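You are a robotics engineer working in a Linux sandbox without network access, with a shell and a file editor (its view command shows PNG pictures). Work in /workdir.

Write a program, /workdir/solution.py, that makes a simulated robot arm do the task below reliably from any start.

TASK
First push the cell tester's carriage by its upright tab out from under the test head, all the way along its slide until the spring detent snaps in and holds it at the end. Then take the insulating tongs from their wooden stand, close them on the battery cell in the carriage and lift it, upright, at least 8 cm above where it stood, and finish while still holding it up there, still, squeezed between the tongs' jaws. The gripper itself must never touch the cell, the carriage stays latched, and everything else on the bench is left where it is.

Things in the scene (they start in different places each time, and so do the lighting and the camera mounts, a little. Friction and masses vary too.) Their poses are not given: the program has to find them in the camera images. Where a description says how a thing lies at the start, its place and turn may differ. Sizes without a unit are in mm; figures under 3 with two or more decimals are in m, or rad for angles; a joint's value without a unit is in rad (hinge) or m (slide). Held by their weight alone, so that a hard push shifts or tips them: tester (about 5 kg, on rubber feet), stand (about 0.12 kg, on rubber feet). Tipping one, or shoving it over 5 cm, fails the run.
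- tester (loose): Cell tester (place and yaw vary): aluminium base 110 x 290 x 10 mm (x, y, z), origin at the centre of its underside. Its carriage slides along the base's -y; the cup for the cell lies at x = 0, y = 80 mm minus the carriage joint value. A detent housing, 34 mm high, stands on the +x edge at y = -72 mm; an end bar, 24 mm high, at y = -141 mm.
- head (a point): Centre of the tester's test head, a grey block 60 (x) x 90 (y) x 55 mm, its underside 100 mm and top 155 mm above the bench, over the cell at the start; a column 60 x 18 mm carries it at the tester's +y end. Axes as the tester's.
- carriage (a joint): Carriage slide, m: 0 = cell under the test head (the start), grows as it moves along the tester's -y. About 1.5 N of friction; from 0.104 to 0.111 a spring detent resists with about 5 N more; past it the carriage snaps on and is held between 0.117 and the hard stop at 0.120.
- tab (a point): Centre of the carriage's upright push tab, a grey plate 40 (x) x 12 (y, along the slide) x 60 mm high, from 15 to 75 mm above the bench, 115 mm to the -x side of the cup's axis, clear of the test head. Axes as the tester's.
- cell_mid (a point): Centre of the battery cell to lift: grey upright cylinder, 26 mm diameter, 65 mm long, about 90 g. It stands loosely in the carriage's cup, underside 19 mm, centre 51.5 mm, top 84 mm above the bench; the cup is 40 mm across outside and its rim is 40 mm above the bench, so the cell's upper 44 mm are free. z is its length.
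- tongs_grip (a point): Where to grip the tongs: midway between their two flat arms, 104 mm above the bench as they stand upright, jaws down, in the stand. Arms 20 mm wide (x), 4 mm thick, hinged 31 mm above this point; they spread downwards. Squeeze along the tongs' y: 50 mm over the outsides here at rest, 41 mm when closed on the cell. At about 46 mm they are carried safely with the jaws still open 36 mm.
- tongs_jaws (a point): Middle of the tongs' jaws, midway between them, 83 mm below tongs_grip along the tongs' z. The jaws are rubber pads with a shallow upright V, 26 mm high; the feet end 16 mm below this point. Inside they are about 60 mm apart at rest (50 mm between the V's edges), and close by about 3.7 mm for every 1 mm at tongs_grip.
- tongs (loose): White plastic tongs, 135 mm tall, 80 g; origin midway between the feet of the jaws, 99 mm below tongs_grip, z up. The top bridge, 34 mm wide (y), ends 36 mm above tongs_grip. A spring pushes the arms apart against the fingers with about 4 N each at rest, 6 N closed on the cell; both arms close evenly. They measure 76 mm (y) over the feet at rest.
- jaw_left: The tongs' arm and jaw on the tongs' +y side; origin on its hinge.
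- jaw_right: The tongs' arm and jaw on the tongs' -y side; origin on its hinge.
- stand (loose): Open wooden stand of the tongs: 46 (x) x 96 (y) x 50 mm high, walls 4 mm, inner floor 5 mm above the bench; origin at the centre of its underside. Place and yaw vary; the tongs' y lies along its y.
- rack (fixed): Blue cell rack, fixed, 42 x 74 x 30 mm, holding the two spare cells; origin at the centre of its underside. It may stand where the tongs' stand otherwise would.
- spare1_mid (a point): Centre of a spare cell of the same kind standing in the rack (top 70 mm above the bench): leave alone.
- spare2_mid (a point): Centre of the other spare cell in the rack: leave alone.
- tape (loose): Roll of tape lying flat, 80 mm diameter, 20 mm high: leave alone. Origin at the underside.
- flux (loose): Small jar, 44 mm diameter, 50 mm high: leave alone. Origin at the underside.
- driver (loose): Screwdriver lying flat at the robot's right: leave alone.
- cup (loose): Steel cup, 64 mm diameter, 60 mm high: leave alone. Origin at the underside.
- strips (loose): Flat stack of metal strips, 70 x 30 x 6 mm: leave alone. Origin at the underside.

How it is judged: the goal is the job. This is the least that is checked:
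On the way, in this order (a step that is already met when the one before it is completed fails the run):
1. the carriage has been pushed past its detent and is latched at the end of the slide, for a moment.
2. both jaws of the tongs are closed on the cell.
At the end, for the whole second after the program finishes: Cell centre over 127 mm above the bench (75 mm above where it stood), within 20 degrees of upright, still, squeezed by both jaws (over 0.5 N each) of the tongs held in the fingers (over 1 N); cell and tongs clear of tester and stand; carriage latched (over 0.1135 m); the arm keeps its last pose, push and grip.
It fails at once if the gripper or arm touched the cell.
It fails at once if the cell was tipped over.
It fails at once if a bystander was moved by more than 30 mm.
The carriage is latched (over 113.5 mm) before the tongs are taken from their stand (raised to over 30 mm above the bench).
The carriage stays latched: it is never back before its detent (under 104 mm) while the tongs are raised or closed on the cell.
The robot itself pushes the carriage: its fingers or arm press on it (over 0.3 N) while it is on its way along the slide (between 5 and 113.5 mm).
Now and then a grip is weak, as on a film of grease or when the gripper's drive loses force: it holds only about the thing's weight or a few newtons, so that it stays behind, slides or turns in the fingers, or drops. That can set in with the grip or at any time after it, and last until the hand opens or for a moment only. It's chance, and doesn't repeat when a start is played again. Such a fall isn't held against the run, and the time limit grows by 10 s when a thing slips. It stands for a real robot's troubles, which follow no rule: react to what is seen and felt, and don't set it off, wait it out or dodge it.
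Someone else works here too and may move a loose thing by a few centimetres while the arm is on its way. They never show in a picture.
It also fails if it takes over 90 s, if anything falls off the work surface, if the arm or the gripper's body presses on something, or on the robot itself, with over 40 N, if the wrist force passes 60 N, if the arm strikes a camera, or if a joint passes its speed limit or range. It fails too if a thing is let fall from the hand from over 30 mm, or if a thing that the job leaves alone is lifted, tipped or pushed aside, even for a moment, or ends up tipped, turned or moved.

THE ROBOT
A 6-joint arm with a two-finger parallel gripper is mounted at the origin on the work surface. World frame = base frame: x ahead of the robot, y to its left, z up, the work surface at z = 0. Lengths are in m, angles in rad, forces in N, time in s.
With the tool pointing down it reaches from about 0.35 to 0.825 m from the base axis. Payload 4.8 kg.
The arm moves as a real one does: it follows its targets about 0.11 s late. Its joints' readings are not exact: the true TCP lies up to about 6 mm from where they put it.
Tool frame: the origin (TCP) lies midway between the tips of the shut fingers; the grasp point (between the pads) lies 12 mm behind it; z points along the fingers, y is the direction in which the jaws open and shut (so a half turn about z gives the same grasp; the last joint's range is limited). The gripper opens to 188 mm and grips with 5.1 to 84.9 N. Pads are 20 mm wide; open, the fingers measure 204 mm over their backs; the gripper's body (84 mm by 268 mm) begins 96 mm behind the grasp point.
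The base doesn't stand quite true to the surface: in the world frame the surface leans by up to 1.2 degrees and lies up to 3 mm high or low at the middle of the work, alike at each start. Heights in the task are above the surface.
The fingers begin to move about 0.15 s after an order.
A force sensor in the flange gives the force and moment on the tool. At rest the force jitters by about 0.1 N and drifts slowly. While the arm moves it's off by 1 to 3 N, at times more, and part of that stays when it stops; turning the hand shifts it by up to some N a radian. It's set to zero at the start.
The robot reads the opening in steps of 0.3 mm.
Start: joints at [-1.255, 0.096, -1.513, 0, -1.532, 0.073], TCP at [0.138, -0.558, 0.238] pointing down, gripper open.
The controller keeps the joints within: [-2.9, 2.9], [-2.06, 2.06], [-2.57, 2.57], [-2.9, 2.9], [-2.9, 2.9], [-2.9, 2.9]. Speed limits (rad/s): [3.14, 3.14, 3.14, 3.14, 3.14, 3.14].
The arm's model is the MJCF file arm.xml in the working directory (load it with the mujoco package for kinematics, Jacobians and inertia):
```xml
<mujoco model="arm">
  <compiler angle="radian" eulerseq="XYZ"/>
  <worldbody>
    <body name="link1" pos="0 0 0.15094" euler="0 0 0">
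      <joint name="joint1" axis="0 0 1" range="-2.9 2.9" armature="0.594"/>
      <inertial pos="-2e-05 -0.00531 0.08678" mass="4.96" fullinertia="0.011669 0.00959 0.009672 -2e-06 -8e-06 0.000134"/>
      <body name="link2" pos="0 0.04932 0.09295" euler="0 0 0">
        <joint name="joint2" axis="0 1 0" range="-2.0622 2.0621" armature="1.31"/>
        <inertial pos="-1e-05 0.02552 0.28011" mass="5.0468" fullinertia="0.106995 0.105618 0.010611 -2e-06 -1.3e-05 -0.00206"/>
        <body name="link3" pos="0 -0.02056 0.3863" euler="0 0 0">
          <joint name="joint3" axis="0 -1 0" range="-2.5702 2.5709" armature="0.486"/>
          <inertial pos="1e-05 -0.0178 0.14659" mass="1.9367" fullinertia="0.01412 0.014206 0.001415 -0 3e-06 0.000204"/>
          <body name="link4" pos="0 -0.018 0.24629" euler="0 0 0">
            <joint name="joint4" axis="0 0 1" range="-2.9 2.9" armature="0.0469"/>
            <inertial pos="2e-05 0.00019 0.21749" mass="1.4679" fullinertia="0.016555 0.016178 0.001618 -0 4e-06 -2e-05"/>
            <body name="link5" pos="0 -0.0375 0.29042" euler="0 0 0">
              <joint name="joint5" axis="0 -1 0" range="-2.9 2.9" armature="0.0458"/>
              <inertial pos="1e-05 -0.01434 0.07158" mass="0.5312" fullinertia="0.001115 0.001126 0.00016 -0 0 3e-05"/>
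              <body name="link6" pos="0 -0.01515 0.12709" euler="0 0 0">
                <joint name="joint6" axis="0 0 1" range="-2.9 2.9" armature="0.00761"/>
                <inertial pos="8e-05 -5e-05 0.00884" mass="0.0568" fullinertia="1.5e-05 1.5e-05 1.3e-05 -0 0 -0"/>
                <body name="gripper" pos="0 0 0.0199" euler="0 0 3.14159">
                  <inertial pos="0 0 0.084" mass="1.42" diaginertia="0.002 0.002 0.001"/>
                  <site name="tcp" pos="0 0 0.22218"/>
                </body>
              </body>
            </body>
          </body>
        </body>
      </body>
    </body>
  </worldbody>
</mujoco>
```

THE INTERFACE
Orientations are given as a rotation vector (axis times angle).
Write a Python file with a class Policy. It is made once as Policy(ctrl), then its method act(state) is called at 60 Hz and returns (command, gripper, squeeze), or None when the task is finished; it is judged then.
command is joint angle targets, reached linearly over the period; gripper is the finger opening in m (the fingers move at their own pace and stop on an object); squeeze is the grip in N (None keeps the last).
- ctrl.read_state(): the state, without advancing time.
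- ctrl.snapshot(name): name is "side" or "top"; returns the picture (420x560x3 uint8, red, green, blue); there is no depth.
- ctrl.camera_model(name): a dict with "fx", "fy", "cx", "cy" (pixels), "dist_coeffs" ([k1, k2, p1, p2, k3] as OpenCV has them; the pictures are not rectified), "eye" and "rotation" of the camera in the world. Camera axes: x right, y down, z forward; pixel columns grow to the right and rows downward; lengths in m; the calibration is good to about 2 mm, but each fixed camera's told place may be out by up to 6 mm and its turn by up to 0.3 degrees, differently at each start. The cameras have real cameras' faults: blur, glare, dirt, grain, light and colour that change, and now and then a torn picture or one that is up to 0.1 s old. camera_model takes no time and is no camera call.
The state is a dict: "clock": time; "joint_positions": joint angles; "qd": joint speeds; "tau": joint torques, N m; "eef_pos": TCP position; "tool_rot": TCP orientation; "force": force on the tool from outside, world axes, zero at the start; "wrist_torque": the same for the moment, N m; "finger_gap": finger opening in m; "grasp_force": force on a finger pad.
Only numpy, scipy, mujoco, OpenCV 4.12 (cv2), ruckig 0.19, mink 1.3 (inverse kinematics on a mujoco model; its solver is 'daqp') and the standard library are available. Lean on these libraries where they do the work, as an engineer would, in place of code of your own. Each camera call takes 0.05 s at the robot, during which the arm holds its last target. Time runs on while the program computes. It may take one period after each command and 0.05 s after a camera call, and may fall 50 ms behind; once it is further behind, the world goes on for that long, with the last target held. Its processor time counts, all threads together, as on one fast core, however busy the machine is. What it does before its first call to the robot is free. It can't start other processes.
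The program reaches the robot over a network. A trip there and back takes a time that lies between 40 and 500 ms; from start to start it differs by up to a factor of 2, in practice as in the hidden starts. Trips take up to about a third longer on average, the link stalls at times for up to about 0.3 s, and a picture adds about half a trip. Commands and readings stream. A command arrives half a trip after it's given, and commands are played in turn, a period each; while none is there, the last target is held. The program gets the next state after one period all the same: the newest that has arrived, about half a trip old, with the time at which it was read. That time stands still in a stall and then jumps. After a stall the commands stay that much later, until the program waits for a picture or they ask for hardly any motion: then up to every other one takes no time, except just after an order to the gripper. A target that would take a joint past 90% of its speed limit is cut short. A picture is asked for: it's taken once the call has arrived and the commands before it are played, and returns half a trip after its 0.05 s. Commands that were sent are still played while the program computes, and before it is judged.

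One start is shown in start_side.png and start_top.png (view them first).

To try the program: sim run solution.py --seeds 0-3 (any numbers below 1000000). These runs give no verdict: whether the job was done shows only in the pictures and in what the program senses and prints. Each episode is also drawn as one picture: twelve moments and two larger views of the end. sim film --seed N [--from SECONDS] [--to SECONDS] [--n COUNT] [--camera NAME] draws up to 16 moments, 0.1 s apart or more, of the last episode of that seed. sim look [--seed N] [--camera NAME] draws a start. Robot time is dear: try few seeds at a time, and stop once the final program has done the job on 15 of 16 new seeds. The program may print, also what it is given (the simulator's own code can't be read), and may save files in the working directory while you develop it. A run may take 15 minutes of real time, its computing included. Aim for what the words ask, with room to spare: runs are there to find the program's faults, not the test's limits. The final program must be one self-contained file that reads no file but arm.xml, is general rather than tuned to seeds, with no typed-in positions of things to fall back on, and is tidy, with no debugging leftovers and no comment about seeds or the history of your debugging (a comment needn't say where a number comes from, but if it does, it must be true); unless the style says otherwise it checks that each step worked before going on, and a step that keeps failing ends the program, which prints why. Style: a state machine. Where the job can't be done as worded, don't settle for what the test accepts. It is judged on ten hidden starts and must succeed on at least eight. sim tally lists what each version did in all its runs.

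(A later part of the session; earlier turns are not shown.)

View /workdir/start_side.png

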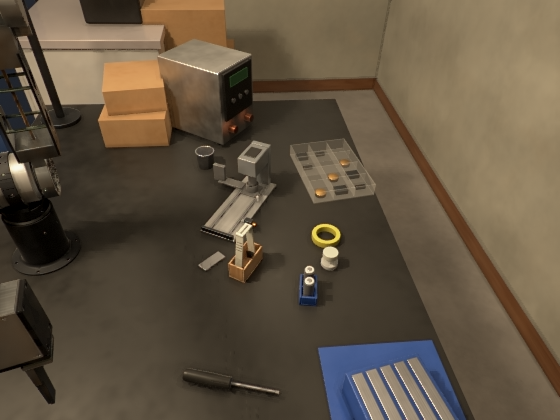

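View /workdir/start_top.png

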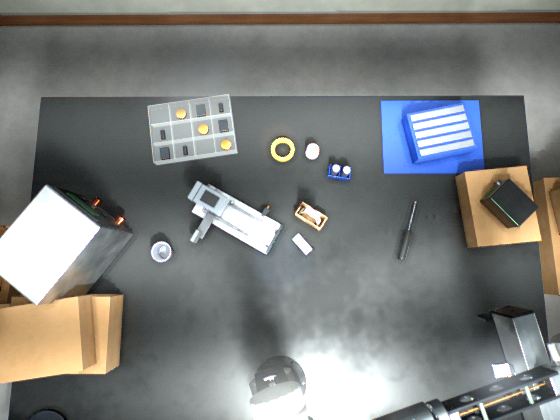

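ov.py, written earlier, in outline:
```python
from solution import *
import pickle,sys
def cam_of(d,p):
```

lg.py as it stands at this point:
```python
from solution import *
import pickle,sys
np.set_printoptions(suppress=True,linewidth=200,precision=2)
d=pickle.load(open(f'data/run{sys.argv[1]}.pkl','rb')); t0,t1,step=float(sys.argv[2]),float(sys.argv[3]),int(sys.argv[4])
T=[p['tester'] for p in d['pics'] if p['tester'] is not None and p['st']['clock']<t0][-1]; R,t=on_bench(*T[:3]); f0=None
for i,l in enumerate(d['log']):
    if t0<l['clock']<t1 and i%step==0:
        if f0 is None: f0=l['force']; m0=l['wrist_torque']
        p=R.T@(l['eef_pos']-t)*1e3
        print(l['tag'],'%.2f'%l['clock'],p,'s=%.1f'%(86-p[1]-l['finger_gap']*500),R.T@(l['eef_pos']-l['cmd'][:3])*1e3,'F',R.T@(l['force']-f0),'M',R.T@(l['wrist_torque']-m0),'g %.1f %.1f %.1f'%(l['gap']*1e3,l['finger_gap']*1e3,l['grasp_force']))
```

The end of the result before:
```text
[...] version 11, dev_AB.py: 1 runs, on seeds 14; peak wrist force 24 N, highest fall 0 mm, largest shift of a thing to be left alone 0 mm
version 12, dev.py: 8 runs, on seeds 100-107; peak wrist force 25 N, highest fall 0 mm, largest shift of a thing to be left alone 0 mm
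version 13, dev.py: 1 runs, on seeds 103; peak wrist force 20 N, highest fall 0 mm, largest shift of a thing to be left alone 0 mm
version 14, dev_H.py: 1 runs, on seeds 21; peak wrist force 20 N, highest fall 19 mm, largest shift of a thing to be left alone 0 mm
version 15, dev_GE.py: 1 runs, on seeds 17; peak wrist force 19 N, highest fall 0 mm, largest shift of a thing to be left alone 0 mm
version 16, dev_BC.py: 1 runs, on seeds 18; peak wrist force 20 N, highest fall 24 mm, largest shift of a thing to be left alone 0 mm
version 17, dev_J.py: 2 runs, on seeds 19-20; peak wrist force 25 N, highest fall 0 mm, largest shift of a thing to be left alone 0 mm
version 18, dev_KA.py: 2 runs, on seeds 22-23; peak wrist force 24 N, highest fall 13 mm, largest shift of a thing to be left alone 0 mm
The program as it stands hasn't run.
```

```bash
cd /workdir && export OMP_NUM_THREADS=1 OPENBLAS_NUM_THREADS=1; cat > v22.py <<'E'
from ov import *
d=pickle.load(open('data/run22.pkl','rb'))
cols=[]
for p in d['pics']:
    if p['tag'] in('try_lift','lift_cell','regrip_at_cell'):
        cam=cam_of(d,p); img=p['img'].astype(np.float32); st=p['st']
        oth=tester_parts(p['tester'])+stand_parts(p['stand'][:3])
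        col=[]
        for sl in (False,True):
            f=find_seat((cam,img),st,p['seat'],oth,sl)
            print(p['tag'],round(st['clock'],1),sl,(f.pose*1e3).round(1),round(f.score,2),st['finger_gap'])
            rot,tcp=hand_frame(st); tu,ft=tongs_in_hand(f.pose); *fi,h=hand_parts(st)
            col.append(overlay(cam,img,[(tongs_shape((st['finger_gap']-.042)/.086,4),rot@tu,tcp+rot@ft)]+fi,[h]+oth,f.shifts[0],size=(70,110),f=4))
        cols.append(np.vstack(col))
cv2.imwrite('z.png',np.hstack(cols))
E
python v22.py; python lg.py 22 60 90 20
```

View /workdir/z.png

```text
try_lift 59.3 False [  0.8   0.1 -15.2] 0.69 0.041280000000000004
try_lift 59.3 True [  0.8   0.1 -15.2] 0.69 0.041280000000000004
lift_cell 61.5 False [  1.3   0.6 -11.7] 0.57 0.041280000000000004
lift_cell 61.5 True [ 2.2 17.3 20.2] 0.62 0.041280000000000004
regrip_at_cell 71.2 False [  0.8  -0.1 -10.9] 0.5 0.04768000000000001
regrip_at_cell 71.2 True [  0.8  -0.1 -10.9] 0.5 0.04768000000000001
try_lift 74.0 False [  1.4   1.9 -11.2] 0.68 0.04064
try_lift 74.0 True [  1.4   1.9 -11.2] 0.68 0.04064
lift_cell 76.1 False [  0.6   0.6 -14.8] 0.58 0.04064
lift_cell 76.1 True [ 1.9 22.7  7.2] 0.64 0.04064
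lift_cell 60.18 [ -1.3  -40.16 157.31] s=105.5 [ -0.4   -0.16 -27.49] F [0. 0. 0.] M [0. 0. 0.] g 30.0 41.3 54.7
lift_cell 60.52 [ -0.82 -40.58 191.46] s=105.9 [  0.15  -0.58 -26.59] F [0.15 0.02 2.03] M [-0.01 -0.01 -0.01] g 30.0 41.3 54.7
lift_cell 60.86 [ -0.65 -40.13 224.41] s=105.5 [ 0.34 -0.13 -3.67] F [-0.23  0.21  1.85] M [ 0.   -0.03  0.01] g 30.0 41.3 54.7
regrip_at_cell 61.83 [ -0.81 -40.38 228.06] s=105.7 [ 0.18 -0.38 -0.02] F [-0.16 -0.77  1.92] M [ 0.01 -0.04  0.01] g 30.0 41.3 54.7
regrip_at_cell 62.28 [ -0.8  -40.37 228.05] s=105.7 [ 0.4  -0.37 10.17] F [-0.34 -0.26  1.69] M [ 0.01 -0.03  0.01] g 30.0 41.3 54.7
regrip_at_cell 62.62 [  0.86 -40.   212.83] s=105.4 [ 2.4   0.   11.62] F [-0.41 -0.91  0.81] M [ 0.02 -0.03  0.01] g 30.0 41.3 54.7
regrip_at_cell 62.95 [ -1.29 -40.03 197.59] s=105.4 [ 0.6  -0.03 13.06] F [-0.25 -0.43  2.  ] M [ 0.01 -0.01  0.01] g 30.0 41.3 54.7
regrip_at_cell 63.28 [ -2.25 -40.79 181.3 ] s=106.2 [-0.01 -0.79 13.42] F [ 0.08 -0.21  2.38] M [0.01 0.01 0.01] g 30.0 41.3 54.7
regrip_at_cell 63.62 [ -3.53 -40.23 165.15] s=105.6 [-1.17 -0.23  2.97] F [ 0.08 -0.63  1.73] M [ 0.01  0.01 -0.01] g 30.0 41.3 54.7
regrip_at_cell 63.95 [ -2.43 -40.03 161.84] s=105.4 [-0.08 -0.03  7.22] F [-0.22 -0.15  1.89] M [0.03 0.03 0.01] g 30.0 41.3 15.0
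regrip_at_cell 64.28 [ -2.06 -39.9  155.33] s=105.3 [0.3  0.1  7.07] F [ 0.2  -0.54  2.12] M [0.04 0.02 0.01] g 30.0 41.3 15.0
regrip_at_cell 64.61 [ -2.28 -39.85 148.97] s=105.2 [0.08 0.15 0.72] F [-0.31 -0.23  1.59] M [ 0.01  0.03 -0.  ] g 47.5 41.3 15.0
regrip_at_cell 64.95 [ -2.2  -39.86 148.67] s=102.2 [0.16 0.14 0.42] F [ 0.01 -0.68  3.  ] M [0.01 0.   0.  ] g 47.5 47.4 3.7
regrip_at_cell 65.28 [ -2.25 -39.85 148.37] s=102.0 [0.1  0.15 0.12] F [ 0.3  -0.63  2.97] M [ 0.02 -0.02  0.  ] g 51.0 47.7 3.7
regrip_at_cell 65.62 [ -2.32 -39.85 148.08] s=100.3 [ 0.04  0.15 -0.12] F [ 0.04 -0.6   2.58] M [ 0.02  0.01 -0.  ] g 51.0 51.2 3.2
regrip_at_cell 65.95 [ -1.96 -39.81 147.74] s=100.2 [ 0.4   0.19 11.37] F [-0.11 -0.09  3.47] M [ 0.02  0.01 -0.01] g 51.0 51.2 3.2
regrip_at_cell 66.28 [ -2.42 -39.64 133.  ] s=100.0 [-0.06  0.36 13.28] F [-0.01 -0.38  3.19] M [ 0.02  0.01 -0.  ] g 51.0 51.2 3.2
regrip_at_cell 66.62 [ -2.51 -39.41 117.01] s=99.8 [-0.15  0.59  2.76] F [ 0.58 -0.6   3.5 ] M [0.04 0.01 0.  ] g 53.9 51.2 3.2
regrip_at_cell 66.94 [ -2.28 -39.56 114.36] s=99.3 [0.08 0.44 0.11] F [-0.33 -0.4   2.65] M [ 0.04  0.02 -0.  ] g 73.3 52.5 3.0
regrip_at_cell 67.28 [ -2.17 -40.14 114.49] s=90.3 [ 0.19 -0.14  0.24] F [-0.26  0.15  3.6 ] M [0.03 0.01 0.  ] g 84.0 71.7 0.0
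regrip_at_cell 67.61 [ -2.18 -40.32 114.46] s=84.4 [ 0.17 -0.32  0.21] F [-0.26 -0.33  3.55] M [0.03 0.01 0.01] g 84.0 83.8 0.0
regrip_at_cell 67.95 [ -2.48 -40.36 114.14] s=84.4 [-1.18 -0.36  7.59] F [-0.37 -0.65  3.49] M [0.02 0.02 0.  ] g 76.0 83.8 0.0
regrip_at_cell 68.28 [ -3.36 -41.07 100.76] s=88.4 [-3.36 -1.07  3.76] F [-0.57 -0.06  3.75] M [0.02 0.   0.  ] g 66.0 77.4 0.0
regrip_at_cell 68.62 [ -0.35 -40.39  96.67] s=93.3 [-0.35 -0.39 -0.33] F [ 0.12 -0.09  3.89] M [ 0.02 -0.02  0.01] g 58.6 66.2 0.0
regrip_at_cell 68.95 [ -0.01 -40.12  97.01] s=96.5 [-0.01 -0.12  0.01] F [-0.21 -0.54  4.3 ] M [ 0.03 -0.02  0.01] g 50.4 59.2 0.0
regrip_at_cell 69.28 [  0.04 -40.08  97.05] s=100.5 [ 0.04 -0.08  0.05] F [-0.61 -0.39  3.91] M [-0.04 -0.03  0.01] g 47.5 51.2 4.0
regrip_at_cell 69.62 [  0.02 -39.69  96.99] s=101.8 [ 0.02  0.31 -0.06] F [-0.51  0.69  3.16] M [ 0.23 -0.01 -0.  ] g 47.5 47.7 5.7
regrip_at_cell 69.95 [  0.19 -39.64  97.15] s=101.8 [  0.19   0.36 -11.73] F [-0.29  0.77  1.78] M [0.22 0.02 0.02] g 47.5 47.7 4.5
regrip_at_cell 70.28 [ -0.06 -40.02 109.9 ] s=102.2 [ -0.06  -0.02 -15.62] F [-1.11 -0.62  2.61] M [ 0.01 -0.01  0.01] g 47.5 47.7 3.7
regrip_at_cell 70.61 [  0.15 -40.24 127.64] s=102.4 [ 0.15 -0.24 -3.36] F [-0.58  0.13  3.27] M [ 0.01 -0.01  0.01] g 47.5 47.7 3.7
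regrip_at_cell 70.95 [ -0.08 -40.33 130.83] s=102.5 [-0.08 -0.33 -0.17] F [-0.16 -0.46  2.56] M [ 0.01 -0.    0.  ] g 47.5 47.7 3.7
clamp_cell 71.88 [ -0.04 -40.33 131.59] s=102.5 [ 0.88 -0.33  0.66] F [-0.23 -0.84  2.27] M [ 0.02 -0.    0.01] g 47.0 47.7 3.7
clamp_cell 72.22 [ -0.43 -40.4  132.83] s=102.7 [ 0.5 -0.4  1.9] F [-0.63 -0.51  2.16] M [ 0.02 -0.02 -0.  ] g 37.3 47.4 3.7
clamp_cell 72.55 [ -0.76 -40.3  131.41] s=106.0 [ 0.17 -0.3   0.48] F [ 0.12 -0.85  4.09] M [-0.15 -0.    0.  ] g 30.0 40.6 54.9
try_lift 72.88 [ -0.77 -40.23 131.43] s=105.9 [  0.16  -0.23 -11.47] F [-0.61 -0.64  3.1 ] M [-0.14 -0.06  0.01] g 30.0 40.6 54.9
try_lift 73.22 [ -0.92 -39.96 141.27] s=105.6 [ 0.    0.04 -3.66] F [-0.61 -0.73  1.71] M [ 0.01 -0.03  0.  ] g 30.0 40.6 54.9
try_lift 73.55 [ -0.94 -40.01 144.35] s=105.7 [-0.02 -0.01 -0.59] F [-0.3  -0.14  1.22] M [ 0.02 -0.02 -0.  ] g 30.0 40.6 54.9
lift_cell 74.47 [ -0.99 -40.01 144.86] s=105.7 [-0.02 -0.01 -7.49] F [-0.79 -0.44  1.33] M [ 0.01 -0.02  0.02] g 30.0 40.6 54.9
lift_cell 74.81 [ -0.91 -40.19 158.71] s=105.9 [  0.29  -0.19 -26.64] F [0.88 0.01 2.28] M [ 0.02 -0.03  0.02] g 30.0 40.6 54.9
lift_cell 75.13 [ -1.13 -39.75 191.11] s=105.4 [  0.3    0.25 -27.54] F [-1.09 -0.92  1.09] M [ 0.01 -0.02  0.01] g 30.0 40.6 54.9
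lift_cell 75.47 [ -1.24 -39.89 224.18] s=105.6 [ 0.27  0.11 -5.72] F [ 0.25 -1.09  2.15] M [ 0.01 -0.02  0.  ] g 30.0 40.6 54.9
lift_cell 75.81 [ -1.66 -39.93 229.81] s=105.6 [-0.15  0.07 -0.09] F [-0.6  -0.27  1.66] M [ 0.01 -0.02  0.01] g 30.0 40.6 54.9
regrip_at_cell 76.84 [ -1.53 -39.92 229.98] s=105.6 [0.04 0.08 8.62] F [-0.33 -0.17  1.51] M [ 0.02 -0.02  0.02] g 30.0 40.6 54.9
regrip_at_cell 77.17 [ -0.06 -39.62 219.76] s=105.3 [ 1.64  0.38 15.07] F [-0.42 -0.17  1.91] M [ 0.03 -0.06  0.  ] g 30.0 40.6 54.9
regrip_at_cell 77.52 [ -1.54 -39.55 201.59] s=105.2 [ 0.29  0.45 13.57] F [ 0.04 -0.6   1.9 ] M [ 0.03 -0.03 -0.  ] g 30.0 40.6 54.9
regrip_at_cell 77.84 [ -1.83 -39.87 185.23] s=105.6 [ 0.13  0.13 13.73] F [-0.18 -0.78  1.53] M [ 0.03 -0.01  0.  ] g 30.0 40.6 54.9
regrip_at_cell 78.18 [ -2.18 -40.02 169.94] s=105.7 [-0.19 -0.02  2.45] F [-0.05 -0.67  1.26] M [ 0.02 -0.01 -0.  ] g 30.0 40.6 54.9
regrip_at_cell 78.51 [ -2.69 -40.1  167.64] s=105.5 [-0.71 -0.1   8.54] F [-0.47 -0.24  2.31] M [0.03 0.   0.01] g 30.0 41.3 15.0
regrip_at_cell 78.85 [ -2.07 -39.9  158.62] s=105.3 [-0.08  0.1   4.88] F [-0.78 -0.15  1.  ] M [0.02 0.01 0.  ] g 30.0 41.3 15.0
regrip_at_cell 79.17 [ -1.95 -40.07 154.02] s=105.4 [ 0.04 -0.07  0.28] F [ 0.14 -0.56  1.96] M [ 0. -0.  0.] g 47.5 41.3 15.0
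regrip_at_cell 79.52 [ -1.89 -40.06 153.98] s=102.4 [ 0.1  -0.06  0.25] F [-0.37 -0.53  2.84] M [ 0.02 -0.    0.01] g 47.5 47.4 3.7
regrip_at_cell 79.85 [ -1.86 -40.05 154.04] s=102.2 [ 0.13 -0.05  0.3 ] F [-0.15 -0.71  2.79] M [ 0.02 -0.    0.01] g 51.0 47.7 3.7
regrip_at_cell 80.18 [ -1.89 -40.06 153.97] s=100.5 [ 0.1  -0.06  0.29] F [-0.36 -0.38  2.83] M [0.02 0.01 0.01] g 51.0 51.2 3.2
regrip_at_cell 80.51 [ -1.58 -40.03 153.13] s=100.4 [ 0.41 -0.03 11.27] F [-0.33 -0.63  3.09] M [0.03 0.   0.02] g 51.0 51.2 3.2
regrip_at_cell 80.85 [ -1.99 -39.85 138.56] s=100.3 [-0.    0.15 13.35] F [-0.32 -0.64  2.96] M [0.02 0.   0.01] g 51.0 51.2 3.2
regrip_at_cell 81.18 [ -2.1  -39.63 122.52] s=100.0 [-0.11  0.37  2.78] F [0.51 0.42 1.92] M [0.02 0.01 0.02] g 53.9 51.2 3.2
regrip_at_cell 81.52 [ -1.91 -39.58 119.85] s=99.2 [0.08 0.42 0.12] F [-0.35 -0.33  3.16] M [0.02 0.   0.01] g 73.3 52.8 3.0
regrip_at_cell 81.85 [ -1.82 -39.55 119.97] s=89.7 [0.16 0.45 0.23] F [-0.34 -0.5   3.76] M [ 0.05 -0.01  0.  ] g 84.0 71.7 0.1
regrip_at_cell 82.18 [ -1.83 -40.11 119.93] s=84.2 [ 0.16 -0.11  0.2 ] F [-0.22 -0.62  3.17] M [ 0.03 -0.01  0.01] g 84.0 83.8 0.0
regrip_at_cell 82.52 [ -2.16 -39.97 119.58] s=84.0 [-0.77  0.03  6.72] F [ 0.04 -0.32  3.68] M [ 0.04 -0.01  0.  ] g 78.6 83.8 0.0
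regrip_at_cell 82.85 [ -1.18 -40.01 109.53] s=86.2 [-1.11 -0.01 11.65] F [-0.76 -1.    3.2 ] M [0.02 0.   0.02] g 66.7 79.7 0.0
regrip_at_cell 83.18 [  0.11 -37.22  97.6 ] s=89.5 [0.11 2.78 0.6 ] F [-0.57  1.11  5.69] M [ 0.46 -0.01  0.01] g 61.5 67.5 0.8
regrip_at_cell 83.52 [  0.94 -36.1   97.46] s=90.9 [0.94 3.9  0.46] F [-0.93  6.26 10.94] M [1.87 0.17 0.04] g 53.3 62.4 3.6
regrip_at_cell 83.85 [  1.58 -33.69  97.83] s=92.7 [1.58 6.31 0.83] F [-1.98 11.68 17.88] M [3.32 0.34 0.04] g 47.5 54.1 6.5
regrip_at_cell 84.18 [  1.57 -32.98  97.9 ] s=93.7 [1.57 7.02 0.9 ] F [-1.91 13.06 19.42] M [3.63 0.45 0.06] g 55.2 50.6 54.9
regrip_at_cell 84.52 [  1.96 -34.33  97.49] s=93.6 [1.96 5.67 0.49] F [-0.94  4.8   8.93] M [0.83 0.05 0.02] g 84.0 53.4 1.0
regrip_at_cell 84.85 [  0.09 -44.01  96.32] s=88.4 [ 0.09 -4.01 -0.68] F [-0.06  0.1   3.42] M [0.12 0.01 0.01] g 84.0 83.2 0.1
seek_tongs 85.30 [ -0.23 -44.21  96.3 ] s=88.1 [-0.23 -4.21 -8.66] F [-0.31 -0.75  3.8 ] M [ 0.04 -0.03  0.  ] g 84.0 84.2 0.1
seek_tongs 85.63 [ -3.98 -44.63 109.05] s=88.5 [ -3.98  -4.63 -70.35] F [-1.25 -0.48  2.34] M [-0.03 -0.   -0.01] g 84.0 84.2 0.0
seek_tongs 85.97 [ -1.24 -43.85 185.11] s=87.9 [ -1.24  -3.85 -14.88] F [ 0.01 -0.97  4.09] M [-0.01 -0.02 -0.  ] g 84.0 83.8 0.0
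seek_tongs 86.30 [ -0.7  -40.99 198.45] s=85.1 [-0.7  -0.99 -1.54] F [-0.61 -0.62  3.28] M [ 0.03 -0.01  0.  ] g 84.0 83.8 0.0
seek_tongs 87.11 [ -0.11 -40.   199.99] s=84.1 [-0.06 -0.   -0.02] F [-0.24 -0.32  3.05] M [ 0.01 -0.01 -0.  ] g 84.0 83.8 0.0
seek_tongs 87.44 [  0.02 -40.03 202.39] s=84.1 [ 46.33   0.05 -13.71] F [ 0.58 -0.86  2.89] M [-0.04 -0.02  0.  ] g 84.0 83.8 0.0
seek_tongs 87.78 [-60.65 -39.77 225.52] s=83.8 [ 52.41   0.41 -13.8 ] F [-0.1  -1.16  3.94] M [ 0.01  0.   -0.  ] g 84.0 83.8 0.0
seek_tongs 88.11 [-113.54  -40.09  242.74] s=84.2 [1.46 0.09 2.74] F [-0.39 -0.84  3.23] M [0.   0.04 0.  ] g 84.0 83.8 0.0
seek_tongs 88.44 [-115.44  -40.32  240.48] s=84.4 [-0.44 -0.13  0.48] F [-0.69 -0.21  3.68] M [ 0.03 -0.01  0.01] g 84.0 83.8 0.0
```

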